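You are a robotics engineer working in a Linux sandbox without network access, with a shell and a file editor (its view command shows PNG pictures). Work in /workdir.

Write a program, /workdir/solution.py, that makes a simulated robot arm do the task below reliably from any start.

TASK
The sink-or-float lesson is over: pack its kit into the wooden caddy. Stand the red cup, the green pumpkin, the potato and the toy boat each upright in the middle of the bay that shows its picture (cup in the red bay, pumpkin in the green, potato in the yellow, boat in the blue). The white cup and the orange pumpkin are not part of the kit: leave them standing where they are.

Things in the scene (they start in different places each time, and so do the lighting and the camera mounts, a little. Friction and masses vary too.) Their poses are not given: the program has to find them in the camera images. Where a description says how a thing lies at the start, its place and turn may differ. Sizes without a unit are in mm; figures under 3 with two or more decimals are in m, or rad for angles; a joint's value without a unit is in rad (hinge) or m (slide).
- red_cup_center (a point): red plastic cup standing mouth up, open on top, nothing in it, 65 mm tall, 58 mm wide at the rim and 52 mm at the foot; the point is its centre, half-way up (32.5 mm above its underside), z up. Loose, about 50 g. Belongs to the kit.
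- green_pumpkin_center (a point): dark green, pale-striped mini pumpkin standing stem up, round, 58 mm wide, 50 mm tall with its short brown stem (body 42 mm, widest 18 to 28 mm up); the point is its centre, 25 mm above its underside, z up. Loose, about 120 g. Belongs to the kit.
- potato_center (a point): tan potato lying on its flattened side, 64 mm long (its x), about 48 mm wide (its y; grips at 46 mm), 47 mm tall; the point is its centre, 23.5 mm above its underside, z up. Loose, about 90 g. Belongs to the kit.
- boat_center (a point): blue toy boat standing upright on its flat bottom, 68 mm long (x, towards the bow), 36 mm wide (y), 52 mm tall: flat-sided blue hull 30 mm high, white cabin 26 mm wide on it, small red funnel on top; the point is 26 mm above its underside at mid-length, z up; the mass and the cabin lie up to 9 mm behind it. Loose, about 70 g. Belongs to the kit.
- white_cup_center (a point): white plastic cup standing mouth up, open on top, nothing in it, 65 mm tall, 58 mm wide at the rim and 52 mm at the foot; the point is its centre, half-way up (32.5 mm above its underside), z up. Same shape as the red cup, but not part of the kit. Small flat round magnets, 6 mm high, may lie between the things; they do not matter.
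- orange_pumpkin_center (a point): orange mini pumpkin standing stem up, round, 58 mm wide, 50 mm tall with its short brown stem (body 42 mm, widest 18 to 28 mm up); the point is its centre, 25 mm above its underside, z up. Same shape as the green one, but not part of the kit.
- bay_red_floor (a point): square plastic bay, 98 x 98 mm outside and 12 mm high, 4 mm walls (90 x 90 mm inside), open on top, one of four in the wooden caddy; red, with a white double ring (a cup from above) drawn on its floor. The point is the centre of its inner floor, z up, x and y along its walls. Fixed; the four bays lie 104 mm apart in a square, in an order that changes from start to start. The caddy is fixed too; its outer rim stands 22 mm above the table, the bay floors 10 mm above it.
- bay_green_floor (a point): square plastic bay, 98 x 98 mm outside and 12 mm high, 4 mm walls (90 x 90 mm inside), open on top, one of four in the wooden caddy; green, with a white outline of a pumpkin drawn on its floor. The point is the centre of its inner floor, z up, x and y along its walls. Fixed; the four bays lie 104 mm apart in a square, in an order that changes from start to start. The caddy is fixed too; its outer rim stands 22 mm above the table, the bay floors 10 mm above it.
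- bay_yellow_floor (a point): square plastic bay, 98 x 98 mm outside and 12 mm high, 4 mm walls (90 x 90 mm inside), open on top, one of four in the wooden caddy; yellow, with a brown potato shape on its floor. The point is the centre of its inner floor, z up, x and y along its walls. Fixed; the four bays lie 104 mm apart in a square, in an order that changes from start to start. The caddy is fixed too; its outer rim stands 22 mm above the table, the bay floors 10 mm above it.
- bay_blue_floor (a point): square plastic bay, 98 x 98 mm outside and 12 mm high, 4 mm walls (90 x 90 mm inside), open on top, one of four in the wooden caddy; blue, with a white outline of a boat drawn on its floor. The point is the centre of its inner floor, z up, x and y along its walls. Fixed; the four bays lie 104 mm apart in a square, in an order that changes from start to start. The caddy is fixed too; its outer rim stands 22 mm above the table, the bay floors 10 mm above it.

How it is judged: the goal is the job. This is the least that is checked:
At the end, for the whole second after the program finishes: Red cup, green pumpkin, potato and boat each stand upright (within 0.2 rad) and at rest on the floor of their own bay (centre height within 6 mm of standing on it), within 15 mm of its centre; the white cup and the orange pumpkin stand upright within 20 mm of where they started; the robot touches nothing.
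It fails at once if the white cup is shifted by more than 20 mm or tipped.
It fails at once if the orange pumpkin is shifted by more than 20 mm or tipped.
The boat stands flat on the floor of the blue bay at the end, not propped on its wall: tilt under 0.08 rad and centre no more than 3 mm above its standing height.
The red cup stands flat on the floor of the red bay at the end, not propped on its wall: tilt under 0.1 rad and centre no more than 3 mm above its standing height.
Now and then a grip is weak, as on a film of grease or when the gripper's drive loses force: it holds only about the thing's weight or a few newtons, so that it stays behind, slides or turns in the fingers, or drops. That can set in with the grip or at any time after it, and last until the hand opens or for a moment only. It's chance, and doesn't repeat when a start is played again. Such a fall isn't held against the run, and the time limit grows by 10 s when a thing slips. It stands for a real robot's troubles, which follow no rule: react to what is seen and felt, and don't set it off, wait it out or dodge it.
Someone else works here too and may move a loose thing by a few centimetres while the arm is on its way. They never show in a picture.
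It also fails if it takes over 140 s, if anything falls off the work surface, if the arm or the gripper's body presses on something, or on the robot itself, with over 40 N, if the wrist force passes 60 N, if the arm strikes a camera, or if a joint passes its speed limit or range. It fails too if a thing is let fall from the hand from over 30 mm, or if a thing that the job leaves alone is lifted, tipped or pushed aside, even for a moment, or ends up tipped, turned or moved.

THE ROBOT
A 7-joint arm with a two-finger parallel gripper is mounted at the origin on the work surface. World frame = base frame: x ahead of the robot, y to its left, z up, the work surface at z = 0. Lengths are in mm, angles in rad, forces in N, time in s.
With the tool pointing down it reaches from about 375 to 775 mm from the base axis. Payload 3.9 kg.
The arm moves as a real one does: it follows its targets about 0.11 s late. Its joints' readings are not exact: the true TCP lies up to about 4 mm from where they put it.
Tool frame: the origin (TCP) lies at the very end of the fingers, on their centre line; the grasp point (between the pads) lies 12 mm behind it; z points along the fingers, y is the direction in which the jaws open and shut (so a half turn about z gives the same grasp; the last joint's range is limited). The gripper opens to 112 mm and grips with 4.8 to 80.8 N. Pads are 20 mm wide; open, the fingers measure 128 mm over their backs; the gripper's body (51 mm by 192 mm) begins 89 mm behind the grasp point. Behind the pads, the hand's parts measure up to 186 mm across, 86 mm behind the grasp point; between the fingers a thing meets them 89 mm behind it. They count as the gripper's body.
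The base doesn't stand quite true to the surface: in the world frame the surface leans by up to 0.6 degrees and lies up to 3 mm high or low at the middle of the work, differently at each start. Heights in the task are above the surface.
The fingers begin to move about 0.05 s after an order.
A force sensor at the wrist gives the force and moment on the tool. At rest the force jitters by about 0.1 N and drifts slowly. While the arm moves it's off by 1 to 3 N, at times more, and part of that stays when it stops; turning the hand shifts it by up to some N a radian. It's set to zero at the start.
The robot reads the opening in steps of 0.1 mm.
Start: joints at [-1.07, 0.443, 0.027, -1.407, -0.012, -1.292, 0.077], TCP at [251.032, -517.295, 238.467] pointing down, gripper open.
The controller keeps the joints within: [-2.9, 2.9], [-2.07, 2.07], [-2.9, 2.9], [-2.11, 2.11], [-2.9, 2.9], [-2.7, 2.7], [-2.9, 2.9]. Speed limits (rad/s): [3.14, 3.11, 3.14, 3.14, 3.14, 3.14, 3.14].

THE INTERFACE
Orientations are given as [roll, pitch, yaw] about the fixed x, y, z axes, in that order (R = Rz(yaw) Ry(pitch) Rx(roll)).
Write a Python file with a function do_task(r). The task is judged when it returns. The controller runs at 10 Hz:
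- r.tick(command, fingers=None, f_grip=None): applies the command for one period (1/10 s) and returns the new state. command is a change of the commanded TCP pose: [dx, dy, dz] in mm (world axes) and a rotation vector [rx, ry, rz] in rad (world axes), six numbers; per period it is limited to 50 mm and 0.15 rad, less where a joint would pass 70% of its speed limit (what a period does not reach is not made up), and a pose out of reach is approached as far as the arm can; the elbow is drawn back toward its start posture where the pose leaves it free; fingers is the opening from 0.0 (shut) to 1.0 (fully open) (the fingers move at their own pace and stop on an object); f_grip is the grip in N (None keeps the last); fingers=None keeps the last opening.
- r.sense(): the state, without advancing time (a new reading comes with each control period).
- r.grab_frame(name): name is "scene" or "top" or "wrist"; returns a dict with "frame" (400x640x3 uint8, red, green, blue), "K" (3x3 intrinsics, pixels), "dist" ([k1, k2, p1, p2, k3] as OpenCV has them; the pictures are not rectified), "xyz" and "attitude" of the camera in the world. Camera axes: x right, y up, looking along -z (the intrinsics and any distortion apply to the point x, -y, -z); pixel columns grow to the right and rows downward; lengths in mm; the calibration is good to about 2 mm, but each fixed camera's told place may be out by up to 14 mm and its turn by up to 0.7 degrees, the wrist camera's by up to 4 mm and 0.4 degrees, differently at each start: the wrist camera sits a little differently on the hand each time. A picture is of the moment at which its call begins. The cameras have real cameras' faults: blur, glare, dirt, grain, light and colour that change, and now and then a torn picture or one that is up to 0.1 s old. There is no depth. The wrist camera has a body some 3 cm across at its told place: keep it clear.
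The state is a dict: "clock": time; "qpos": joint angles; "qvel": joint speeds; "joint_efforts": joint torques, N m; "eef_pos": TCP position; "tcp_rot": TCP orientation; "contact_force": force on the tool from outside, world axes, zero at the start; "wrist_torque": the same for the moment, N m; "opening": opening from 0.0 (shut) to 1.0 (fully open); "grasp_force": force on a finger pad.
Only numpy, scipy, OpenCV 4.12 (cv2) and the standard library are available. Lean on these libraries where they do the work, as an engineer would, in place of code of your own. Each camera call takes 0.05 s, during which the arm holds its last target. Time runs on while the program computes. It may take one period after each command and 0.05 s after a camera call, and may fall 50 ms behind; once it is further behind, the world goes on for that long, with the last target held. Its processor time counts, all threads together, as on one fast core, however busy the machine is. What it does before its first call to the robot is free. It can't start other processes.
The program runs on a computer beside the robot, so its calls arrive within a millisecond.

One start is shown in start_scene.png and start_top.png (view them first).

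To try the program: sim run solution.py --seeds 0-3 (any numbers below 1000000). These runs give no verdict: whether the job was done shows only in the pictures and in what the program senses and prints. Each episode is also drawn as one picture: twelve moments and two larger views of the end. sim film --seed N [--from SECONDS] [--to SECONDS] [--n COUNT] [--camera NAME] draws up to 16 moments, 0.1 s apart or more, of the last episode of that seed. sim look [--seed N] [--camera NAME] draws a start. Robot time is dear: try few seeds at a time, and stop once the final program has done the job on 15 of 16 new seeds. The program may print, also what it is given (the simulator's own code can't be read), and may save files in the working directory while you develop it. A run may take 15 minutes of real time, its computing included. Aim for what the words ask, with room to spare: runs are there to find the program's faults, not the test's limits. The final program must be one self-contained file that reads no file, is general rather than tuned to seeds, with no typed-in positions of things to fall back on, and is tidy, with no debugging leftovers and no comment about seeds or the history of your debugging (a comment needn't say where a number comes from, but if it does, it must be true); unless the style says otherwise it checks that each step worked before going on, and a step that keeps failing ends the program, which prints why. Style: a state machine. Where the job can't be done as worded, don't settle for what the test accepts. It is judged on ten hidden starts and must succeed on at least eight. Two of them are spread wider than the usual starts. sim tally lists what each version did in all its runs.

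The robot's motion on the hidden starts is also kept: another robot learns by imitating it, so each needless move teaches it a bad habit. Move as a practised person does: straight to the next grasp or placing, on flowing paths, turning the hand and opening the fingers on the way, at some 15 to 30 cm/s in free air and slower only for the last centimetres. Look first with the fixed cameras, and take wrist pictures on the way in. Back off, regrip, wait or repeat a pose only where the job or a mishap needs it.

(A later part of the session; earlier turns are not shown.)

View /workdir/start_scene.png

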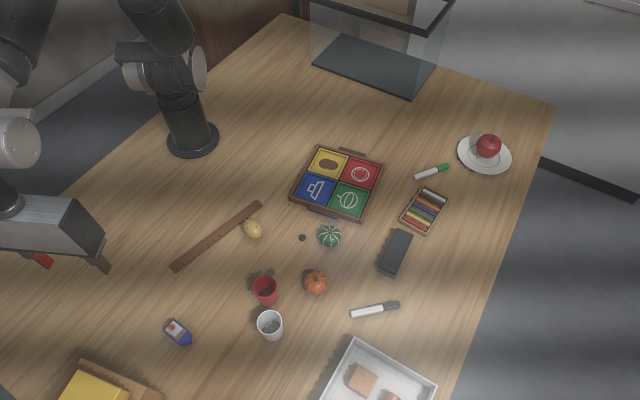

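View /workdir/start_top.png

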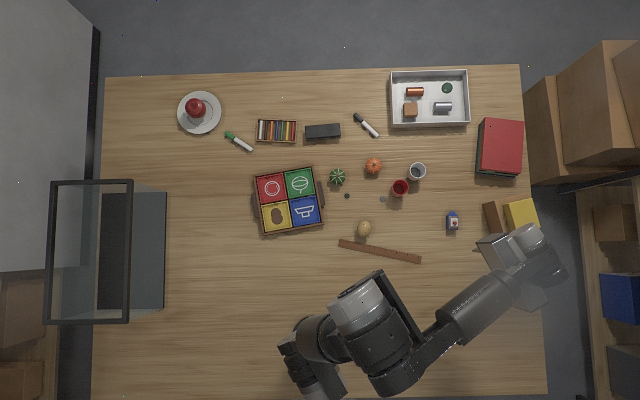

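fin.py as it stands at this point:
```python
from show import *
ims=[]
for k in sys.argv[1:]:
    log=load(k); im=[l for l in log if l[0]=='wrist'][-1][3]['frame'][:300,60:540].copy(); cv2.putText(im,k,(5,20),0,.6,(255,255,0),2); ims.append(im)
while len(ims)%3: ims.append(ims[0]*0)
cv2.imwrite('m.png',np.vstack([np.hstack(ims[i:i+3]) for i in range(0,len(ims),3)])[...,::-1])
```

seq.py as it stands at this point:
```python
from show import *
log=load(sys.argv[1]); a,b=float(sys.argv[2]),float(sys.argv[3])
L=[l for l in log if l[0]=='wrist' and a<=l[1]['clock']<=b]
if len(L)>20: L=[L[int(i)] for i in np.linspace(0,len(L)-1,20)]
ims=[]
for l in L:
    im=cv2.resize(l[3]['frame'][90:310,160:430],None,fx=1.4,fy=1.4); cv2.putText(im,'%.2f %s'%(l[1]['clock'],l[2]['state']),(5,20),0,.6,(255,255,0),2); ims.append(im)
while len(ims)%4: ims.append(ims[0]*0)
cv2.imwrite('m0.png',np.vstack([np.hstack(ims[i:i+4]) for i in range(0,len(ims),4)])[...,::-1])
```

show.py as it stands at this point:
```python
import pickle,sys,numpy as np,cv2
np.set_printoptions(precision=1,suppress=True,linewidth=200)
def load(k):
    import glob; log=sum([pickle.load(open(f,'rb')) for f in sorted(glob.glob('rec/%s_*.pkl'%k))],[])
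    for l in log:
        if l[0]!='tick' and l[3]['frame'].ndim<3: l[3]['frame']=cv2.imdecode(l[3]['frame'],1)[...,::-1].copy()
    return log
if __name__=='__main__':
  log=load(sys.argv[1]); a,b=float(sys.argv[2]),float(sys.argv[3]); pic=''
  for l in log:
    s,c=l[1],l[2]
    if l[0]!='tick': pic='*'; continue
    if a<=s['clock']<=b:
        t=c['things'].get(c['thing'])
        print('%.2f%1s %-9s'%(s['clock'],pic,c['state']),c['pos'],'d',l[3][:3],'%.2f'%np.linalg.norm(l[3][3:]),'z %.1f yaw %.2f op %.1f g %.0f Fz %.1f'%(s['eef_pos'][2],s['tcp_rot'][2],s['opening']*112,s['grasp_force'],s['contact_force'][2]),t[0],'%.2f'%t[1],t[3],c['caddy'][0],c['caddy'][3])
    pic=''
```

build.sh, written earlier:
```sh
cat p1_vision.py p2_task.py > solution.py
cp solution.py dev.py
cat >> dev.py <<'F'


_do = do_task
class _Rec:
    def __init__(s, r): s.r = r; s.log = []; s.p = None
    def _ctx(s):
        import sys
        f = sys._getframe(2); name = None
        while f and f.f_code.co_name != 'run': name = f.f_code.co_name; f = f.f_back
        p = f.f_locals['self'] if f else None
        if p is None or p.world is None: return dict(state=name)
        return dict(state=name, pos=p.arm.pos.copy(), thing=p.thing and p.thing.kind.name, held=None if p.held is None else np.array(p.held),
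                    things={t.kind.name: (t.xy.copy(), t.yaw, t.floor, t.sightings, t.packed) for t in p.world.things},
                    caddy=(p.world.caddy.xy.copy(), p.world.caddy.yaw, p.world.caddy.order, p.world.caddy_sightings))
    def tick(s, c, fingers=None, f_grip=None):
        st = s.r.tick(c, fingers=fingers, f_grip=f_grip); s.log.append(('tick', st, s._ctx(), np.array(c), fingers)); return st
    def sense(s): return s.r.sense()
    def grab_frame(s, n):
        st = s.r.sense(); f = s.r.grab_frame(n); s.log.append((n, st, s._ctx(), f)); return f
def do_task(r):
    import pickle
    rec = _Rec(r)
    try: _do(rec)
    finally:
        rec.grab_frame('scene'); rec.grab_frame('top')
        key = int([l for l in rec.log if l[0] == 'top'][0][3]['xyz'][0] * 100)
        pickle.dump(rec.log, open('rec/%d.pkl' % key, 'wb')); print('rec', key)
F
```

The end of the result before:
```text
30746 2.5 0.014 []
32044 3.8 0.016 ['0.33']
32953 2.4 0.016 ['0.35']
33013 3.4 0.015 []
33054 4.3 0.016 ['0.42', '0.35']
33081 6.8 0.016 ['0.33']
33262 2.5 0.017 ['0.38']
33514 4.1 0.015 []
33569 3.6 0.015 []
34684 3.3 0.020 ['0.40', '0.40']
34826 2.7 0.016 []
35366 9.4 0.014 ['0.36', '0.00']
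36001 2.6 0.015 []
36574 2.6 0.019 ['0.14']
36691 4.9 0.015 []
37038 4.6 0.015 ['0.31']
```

```bash
cd /workdir; bash build.sh; sim run devdrop.py --seeds 17-18; sim run devlay.py --seeds 19
```

```text
seed 17: ran (93.8 s, 0.2 s of it while the program computed)
  peaks (forces smoothed over 0.04 s; joint_speed as a share of its limit): {'wrist_N': 40.13, 'joint_speed': 0.4}
  printed:
      6.6 s  the red cup stands in the red bay
       [forced drop potato [654. -25.  88.] ]
     11.0 s  the potato has slipped from the fingers
     16.0 s  the potato is not upright: giving it a quarter turn
     28.4 s  the potato is not upright: giving it a quarter turn
     42.0 s  the potato stands in the yellow bay
     48.3 s  the boat stands in the blue bay
       [forced drop green pumpkin [551.  72.  61.] ]
     54.1 s  the green pumpkin may have shifted: checking it from above
     55.4 s  the fingers touched something near the green pumpkin
     62.0 s  the green pumpkin is not upright: giving it a quarter turn
     72.2 s  the green pumpkin is not upright: giving it a quarter turn
     79.6 s  the green pumpkin is not upright: giving it a quarter turn
     91.6 s  the green pumpkin stands in the green bay
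     92.2 s  the kit is packed
    rec 35366
seed 18: ran (80.85 s, 0.2 s of it while the program computed)
  peaks (forces smoothed over 0.04 s; joint_speed as a share of its limit): {'wrist_N': 26.14, 'joint_speed': 0.63}; upsets: ['red_cup was moved 35 mm at 1.4 s']
  printed:
       [forced drop potato [496.  32.  77.] ]
      5.5 s  the potato has slipped from the fingers
     11.9 s  the potato is not upright: giving it a quarter turn
     24.2 s  the potato is not upright: giving it a quarter turn
     36.3 s  the potato is not upright: giving it a quarter turn
     50.1 s  the potato stands in the yellow bay
     57.3 s  the red cup stands in the red bay
       [forced drop green pumpkin [426. 142.  64.] ]
     64.3 s  the green pumpkin has slipped from the fingers
     68.6 s  the green pumpkin may have shifted: checking it from above
     71.2 s  the green pumpkin is hard to see in its bay: going by feel
     71.2 s  the green pumpkin stands in the green bay
     78.6 s  the boat stands in the blue bay
     79.2 s  the kit is packed
    rec 33454
seed 17 drawn, picture: /workdir/pics/film_42_17.png
seed 18 drawn, picture: /workdir/pics/film_42_18.png
2 run
seed 19: ran (29.14 s, 0.09 s of it while the program computed)
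  peaks (forces smoothed over 0.04 s; joint_speed as a share of its limit): {'wrist_N': 18.53, 'joint_speed': 0.69}
  printed:
      6.8 s  the potato stands in the yellow bay
     13.8 s  the green pumpkin stands in the green bay
    Stopped: moving the hand at the red cup took too long.
    rec 35294
seed 19 drawn, picture: /workdir/pics/film_43_19.png
1 run
```

```bash
cd /workdir; python3 fin.py 35366 33454 35294; python3 seq.py 33454 63.5 71.5; python3 show.py 35294 16.5 21 | cut -c1-120 | awk 'NR%3==0'; python3 show.py 35366 53.5 56 | cut -c1-140;python3 show.py 33454 67.5 69 | cut -c1-140
```

View /workdir/m.png

View /workdir/m0.png

```text
16.89* approach  [ 479.8 -204.4   47.5] d [  1.3   0.  -18.9] 0.00 z 65.9 yaw -0.51 op 83.0 g 0 Fz -0.3 [ 479.8 -204.4] 
17.19  approach  [ 479.8 -204.4   24. ] d [ 0.  0. -2.] 0.00 z 27.6 yaw -0.51 op 83.0 g 0 Fz -1.3 [ 479.8 -204.4] -1.43 
17.49  grip      [ 479.8 -204.4   24. ] d [0. 0. 0.] 0.00 z 24.5 yaw -0.51 op 57.2 g 0 Fz -0.2 [ 479.8 -204.4] -1.43 7 [
17.84  carry     [ 479.8 -204.4   51.1] d [ 0.   0.  17.1] 0.00 z 29.9 yaw -0.51 op 56.2 g 14 Fz -3.6 [ 479.8 -204.4] -1
18.14  carry     [ 480.6 -204.9   66.9] d [ 0.5 -0.3 -0. ] 0.07 z 65.5 yaw -0.51 op 56.2 g 14 Fz -0.5 [ 479.8 -204.4] -1
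18.44  carry     [ 482.  -205.6   66.9] d [ 0.5 -0.3 -0. ] 0.07 z 67.0 yaw -0.52 op 56.2 g 14 Fz -1.3 [ 479.8 -204.4] -1
18.74  carry     [ 483.3 -206.4   66.9] d [ 0.5 -0.3 -0. ] 0.07 z 69.6 yaw -0.51 op 56.2 g 14 Fz -0.9 [ 479.8 -204.4] -1
19.04  carry     [ 484.6 -207.1   66.9] d [ 0.4 -0.2 -0. ] 0.07 z 59.8 yaw -0.52 op 56.2 g 14 Fz -0.9 [ 479.8 -204.4] -1
19.34  carry     [ 461.  -197.    66.8] d [ 2.8 -1.2 -0. ] 0.05 z 54.9 yaw -0.54 op 56.2 g 14 Fz -0.5 [ 479.8 -204.4] -1
19.64  carry     [ 449.4 -193.9   66.7] d [ 0.  -0.   6.4] 0.00 z 55.3 yaw -0.57 op 56.2 g 14 Fz -1.6 [ 479.8 -204.4] -1
19.94  carry     [ 465.  -199.8   66.7] d [ 5.9 -2.3 -0. ] 0.07 z 65.3 yaw -0.55 op 56.2 g 14 Fz -0.8 [ 479.8 -204.4] -1
20.24  carry     [ 496.5 -211.7   66.9] d [-10.1   3.8  -4.8] 0.06 z 76.3 yaw -0.53 op 56.2 g 14 Fz -1.1 [ 479.8 -204.4]
20.54  carry     [ 498.9 -211.2   68.5] d [-15.8   4.1  -2.8] 0.02 z 78.6 yaw -0.51 op 56.2 g 14 Fz -1.9 [ 479.8 -204.4]
20.84  carry     [ 501.8 -212.2   70.3] d [-17.    4.7  -3.9] 0.02 z 81.8 yaw -0.51 op 56.2 g 14 Fz -1.2 [ 479.8 -204.4]
53.51* carry     [549.6 141.4  51.2] d [-0.6  9.  -7.8] 0.00 z 63.8 yaw -0.08 op 41.6 g 16 Fz 33.2 [ 567.3 -192.3] -1.25 7 [604.7 197.4] 4
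53.61  carry     [549.6 141.4  56.2] d [0. 0. 5.] 0.00 z 62.0 yaw -0.08 op 30.5 g 23 Fz 34.6 [ 567.3 -192.3] -1.25 7 [604.7 197.4] 4
53.71  carry     [553.9 144.3  70.6] d [0. 0. 5.] 0.00 z 62.1 yaw -0.07 op 30.1 g 21 Fz 29.7 [ 567.3 -192.3] -1.25 7 [604.7 197.4] 4
53.81  release   [553.9 144.3  70.6] d [0. 0. 0.] 0.00 z 62.1 yaw -0.07 op 32.8 g 2 Fz 3.9 [ 567.3 -192.3] -1.25 7 [604.7 197.4] 4
53.91  release   [551.2 138.1  64.6] d [0. 0. 0.] 0.00 z 62.0 yaw -0.07 op 43.6 g 0 Fz 0.4 [ 567.3 -192.3] -1.25 7 [604.7 197.4] 4
54.01  release   [551.2 138.1  64.6] d [0. 0. 0.] 0.00 z 61.9 yaw -0.07 op 56.0 g 0 Fz 0.6 [ 567.3 -192.3] -1.25 7 [604.7 197.4] 4
54.11  release   [551.2 138.1  64.6] d [0. 0. 0.] 0.00 z 61.9 yaw -0.07 op 66.0 g 0 Fz 0.3 [ 567.3 -192.3] -1.25 7 [604.7 197.4] 4
54.31* find      [551.2 138.1  77.6] d [ 0.  0. 13.] 0.00 z 62.2 yaw -0.07 op 70.7 g 0 Fz -2.1 [551.2 138.1] -1.25 7 [604.7 197.4] 4
54.41  find      [551.2 138.1  94.5] d [ 0.  0. 17.] 0.00 z 71.5 yaw -0.07 op 80.7 g 0 Fz -1.2 [551.2 138.1] -1.25 7 [604.7 197.4] 4
54.51  find      [551.2 138.1 105.5] d [ 0.  0. 11.] 0.00 z 88.1 yaw -0.07 op 83.7 g 0 Fz 1.1 [551.2 138.1] -1.25 7 [604.7 197.4] 4
54.61  find      [551.2 138.1 110. ] d [ 0.  -0.   4.5] 0.00 z 100.8 yaw -0.07 op 83.9 g 0 Fz 0.8 [551.2 138.1] -1.25 7 [604.7 197.4] 4
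54.71  find      [551.2 138.1 110. ] d [0. 0. 0.] 0.00 z 106.5 yaw -0.07 op 83.9 g 0 Fz 0.8 [551.2 138.1] -1.25 7 [604.7 197.4] 4
54.86* find      [551.2 138.1 110. ] d [0. 0. 0.] 0.00 z 107.1 yaw -0.07 op 83.9 g 0 Fz 0.1 [551.2 138.1] -1.25 7 [604.7 197.4] 4
55.01* approach  [552.2 147.  100. ] d [  1.    8.9 -10. ] 0.00 z 107.0 yaw -0.07 op 83.9 g 0 Fz 1.1 [552.6 150.8] -1.25 1 [604.7 197.4] 4
55.16* approach  [552.4 151.1  80.8] d [  0.2   4.1 -19.2] 0.00 z 99.1 yaw -0.07 op 83.9 g 0 Fz 1.5 [552.4 151.1] -1.25 2 [604.7 197.4] 4
55.31* approach  [552.7 151.4  61.6] d [  0.3   0.3 -19.2] 0.00 z 78.1 yaw -0.07 op 83.9 g 0 Fz 1.4 [552.7 151.4] -1.25 3 [604.7 197.4] 4
55.41  approach  [552.7 151.4  45.4] d [  0.    0.  -16.2] 0.00 z 61.4 yaw -0.07 op 84.1 g 17 Fz 37.4 [552.7 151.4] -1.25 3 [604.7 197.4] 4
55.51  approach  [552.7 151.4  63.4] d [ 0.  0. 18.] 0.00 z 48.7 yaw -0.07 op 83.9 g 0 Fz -3.3 [552.7 151.4] -1.25 3 [604.7 197.4] 4
55.61  find      [552.7 151.4  84.2] d [ 0.   0.  20.8] 0.00 z 54.5 yaw -0.07 op 83.9 g 0 Fz -1.7 [552.7 151.4] -1.25 3 [604.7 197.4] 4
55.71  find      [552.7 151.4  99.1] d [ 0.   0.  14.8] 0.00 z 73.3 yaw -0.07 op 83.9 g 0 Fz 0.4 [552.7 151.4] -1.25 3 [604.7 197.4] 4
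55.81  find      [552.7 151.4 107.9] d [0.  0.  8.8] 0.00 z 89.9 yaw -0.07 op 83.9 g 0 Fz 0.5 [552.7 151.4] -1.25 3 [604.7 197.4] 4
55.91  find      [552.7 151.4 110. ] d [0.  0.  2.1] 0.00 z 100.4 yaw -0.07 op 83.9 g 0 Fz 0.6 [552.7 151.4] -1.25 3 [604.7 197.4] 4
67.55* carry     [396.8 228.9  46.6] d [ -2.7  -0.1 -10.4] 0.00 z 57.5 yaw 0.01 op 53.2 g 14 Fz -1.3 [418.1 227.8] -0.46 4 [458.8 268.5] 4
67.65  carry     [396.8 228.9  42.6] d [-0. -0. -4.] 0.00 z 52.2 yaw 0.01 op 53.2 g 14 Fz -0.5 [418.1 227.8] -0.46 4 [458.8 268.5] 4
67.80* carry     [396.7 228.6  39. ] d [-0.1 -0.3 -3.6] 0.00 z 44.6 yaw 0.01 op 53.2 g 14 Fz -0.9 [418.1 227.8] -0.46 4 [458.7 268.2] 4
67.90  set_down  [396.7 228.6  37. ] d [ 0.  0. -2.] 0.00 z 41.0 yaw 0.01 op 53.2 g 14 Fz -0.5 [418.1 227.8] -0.46 4 [458.7 268.2] 4
68.00  set_down  [396.7 228.6  35. ] d [ 0.  0. -2.] 0.00 z 38.1 yaw 0.01 op 53.2 g 14 Fz -1.0 [418.1 227.8] -0.46 4 [458.7 268.2] 4
68.10  set_down  [396.7 228.6  33. ] d [ 0.  0. -2.] 0.00 z 35.8 yaw 0.01 op 53.2 g 14 Fz -0.8 [418.1 227.8] -0.46 4 [458.7 268.2] 4
68.20  set_down  [396.7 228.6  31. ] d [ 0.  0. -2.] 0.00 z 33.7 yaw 0.01 op 53.2 g 14 Fz -0.7 [418.1 227.8] -0.46 4 [458.7 268.2] 4
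68.30  set_down  [396.7 228.6  29. ] d [ 0.  0. -2.] 0.00 z 31.7 yaw 0.01 op 53.2 g 14 Fz -0.8 [418.1 227.8] -0.46 4 [458.7 268.2] 4
68.40  set_down  [396.7 228.6  27. ] d [ 0.  0. -2.] 0.00 z 30.7 yaw 0.01 op 53.2 g 14 Fz 20.2 [418.1 227.8] -0.46 4 [458.7 268.2] 4
68.50  release   [396.7 228.6  30.7] d [0.  0.  3.7] 0.00 z 29.7 yaw 0.01 op 55.8 g 0 Fz 0.2 [418.1 227.8] -0.46 4 [458.7 268.2] 4
68.60  release   [396.7 228.6  30.7] d [0. 0. 0.] 0.00 z 29.6 yaw 0.01 op 65.5 g 0 Fz -0.1 [418.1 227.8] -0.46 4 [458.7 268.2] 4
68.80* find      [396.7 228.6  43.7] d [ 0.  0. 13.] 0.00 z 30.3 yaw 0.01 op 68.0 g 0 Fz -0.8 [396.7 228.6] -0.46 4 [458.7 268.2] 4
68.90  find      [396.7 228.6  67.7] d [ 0.  0. 24.] 0.00 z 40.9 yaw 0.01 op 68.0 g 0 Fz -1.4 [396.7 228.6] -0.46 4 [458.7 268.2] 4
69.00  find      [396.7 228.6  87.4] d [ 0.   0.  19.7] 0.00 z 62.6 yaw 0.01 op 68.0 g 0 Fz -0.5 [396.7 228.6] -0.46 4 [458.7 268.2] 4
```

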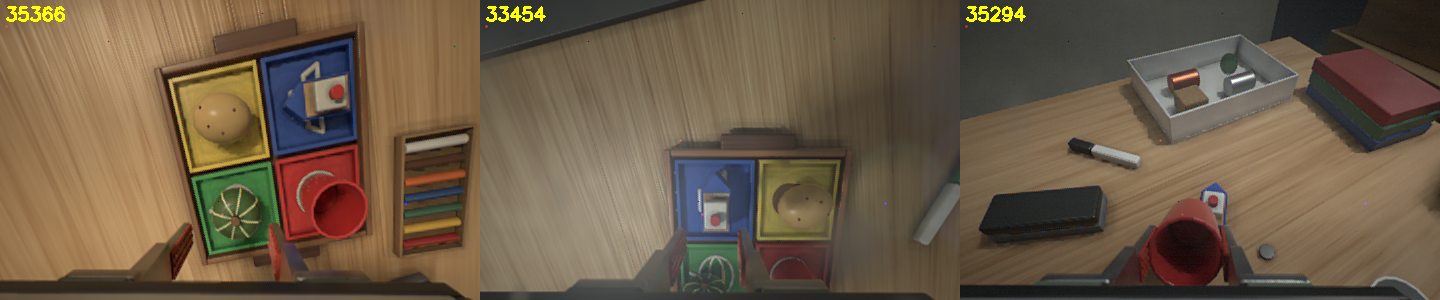

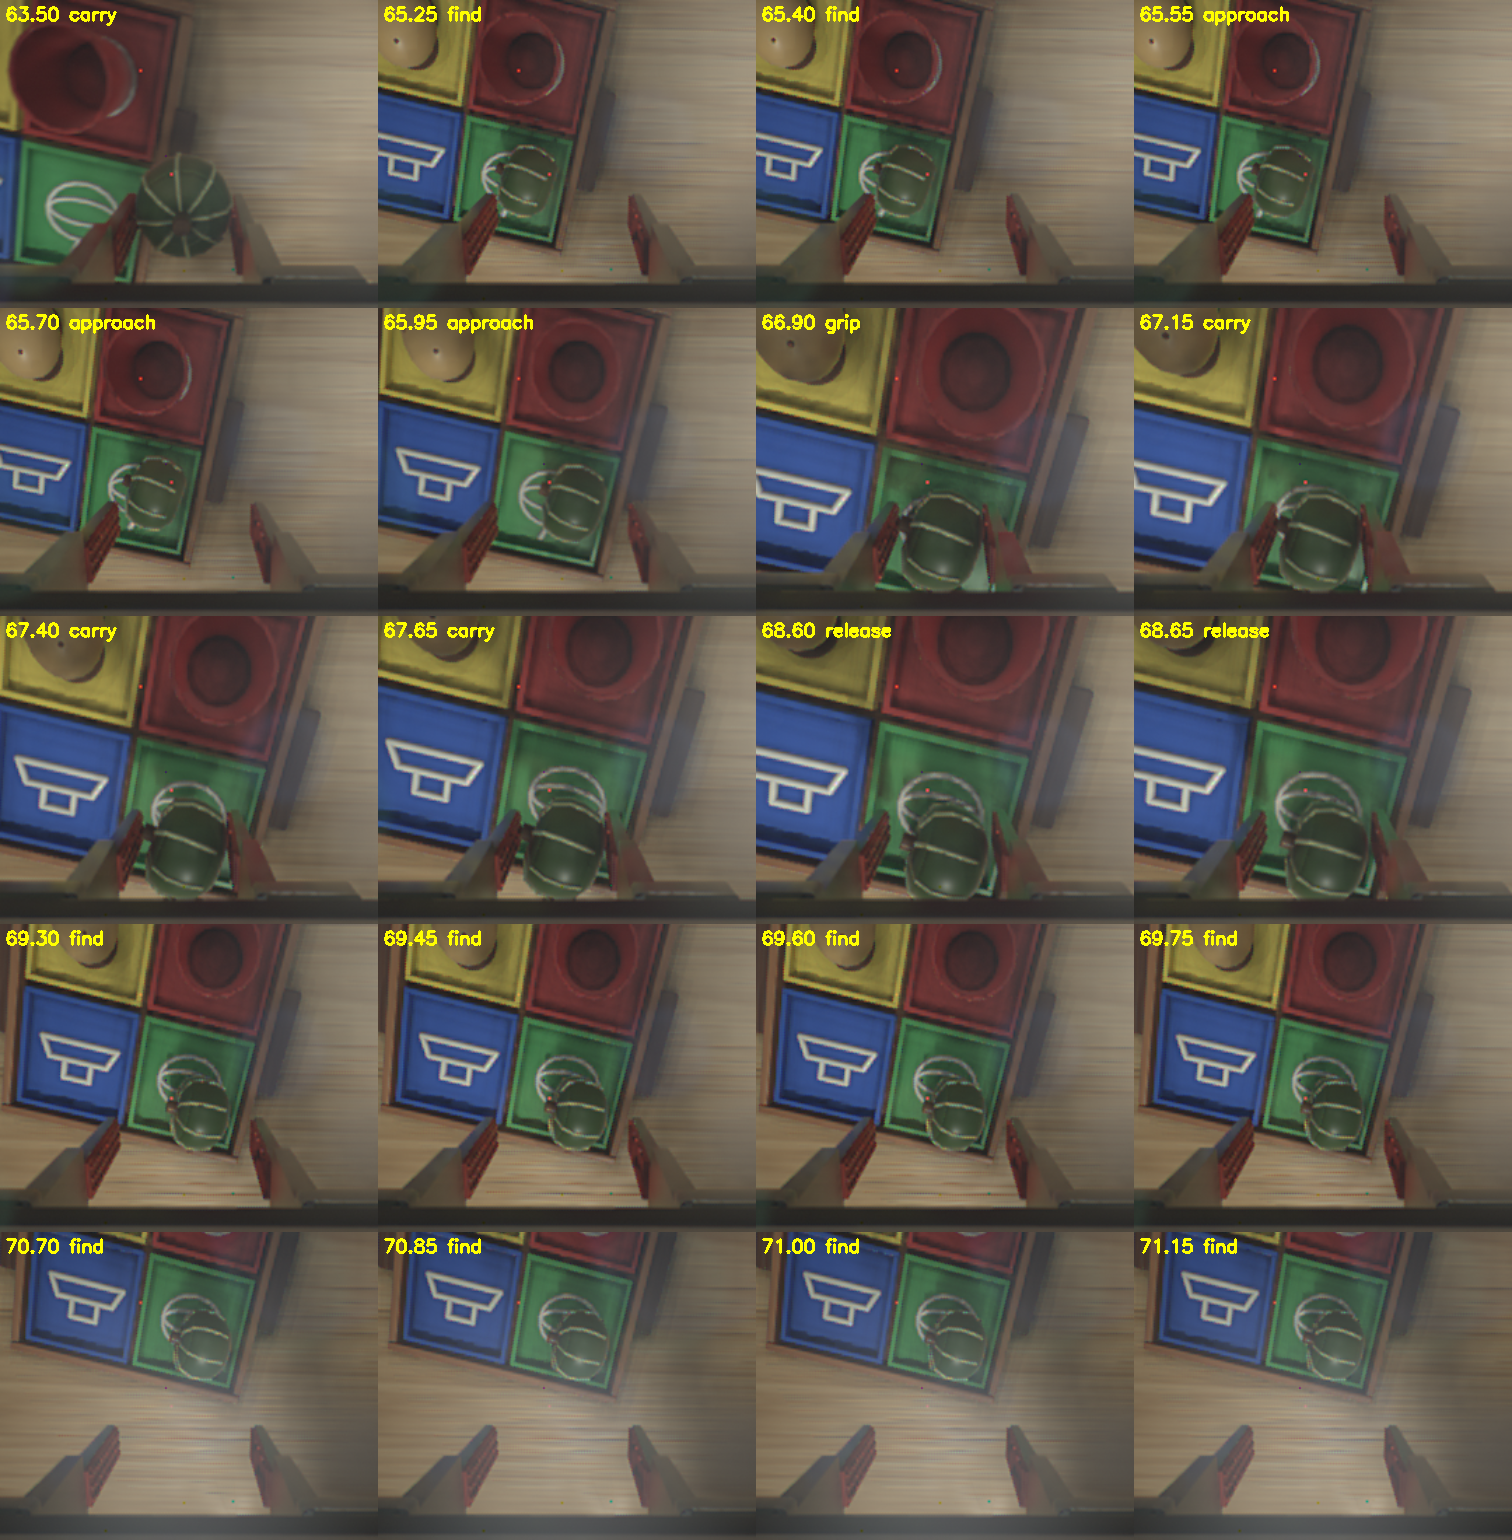

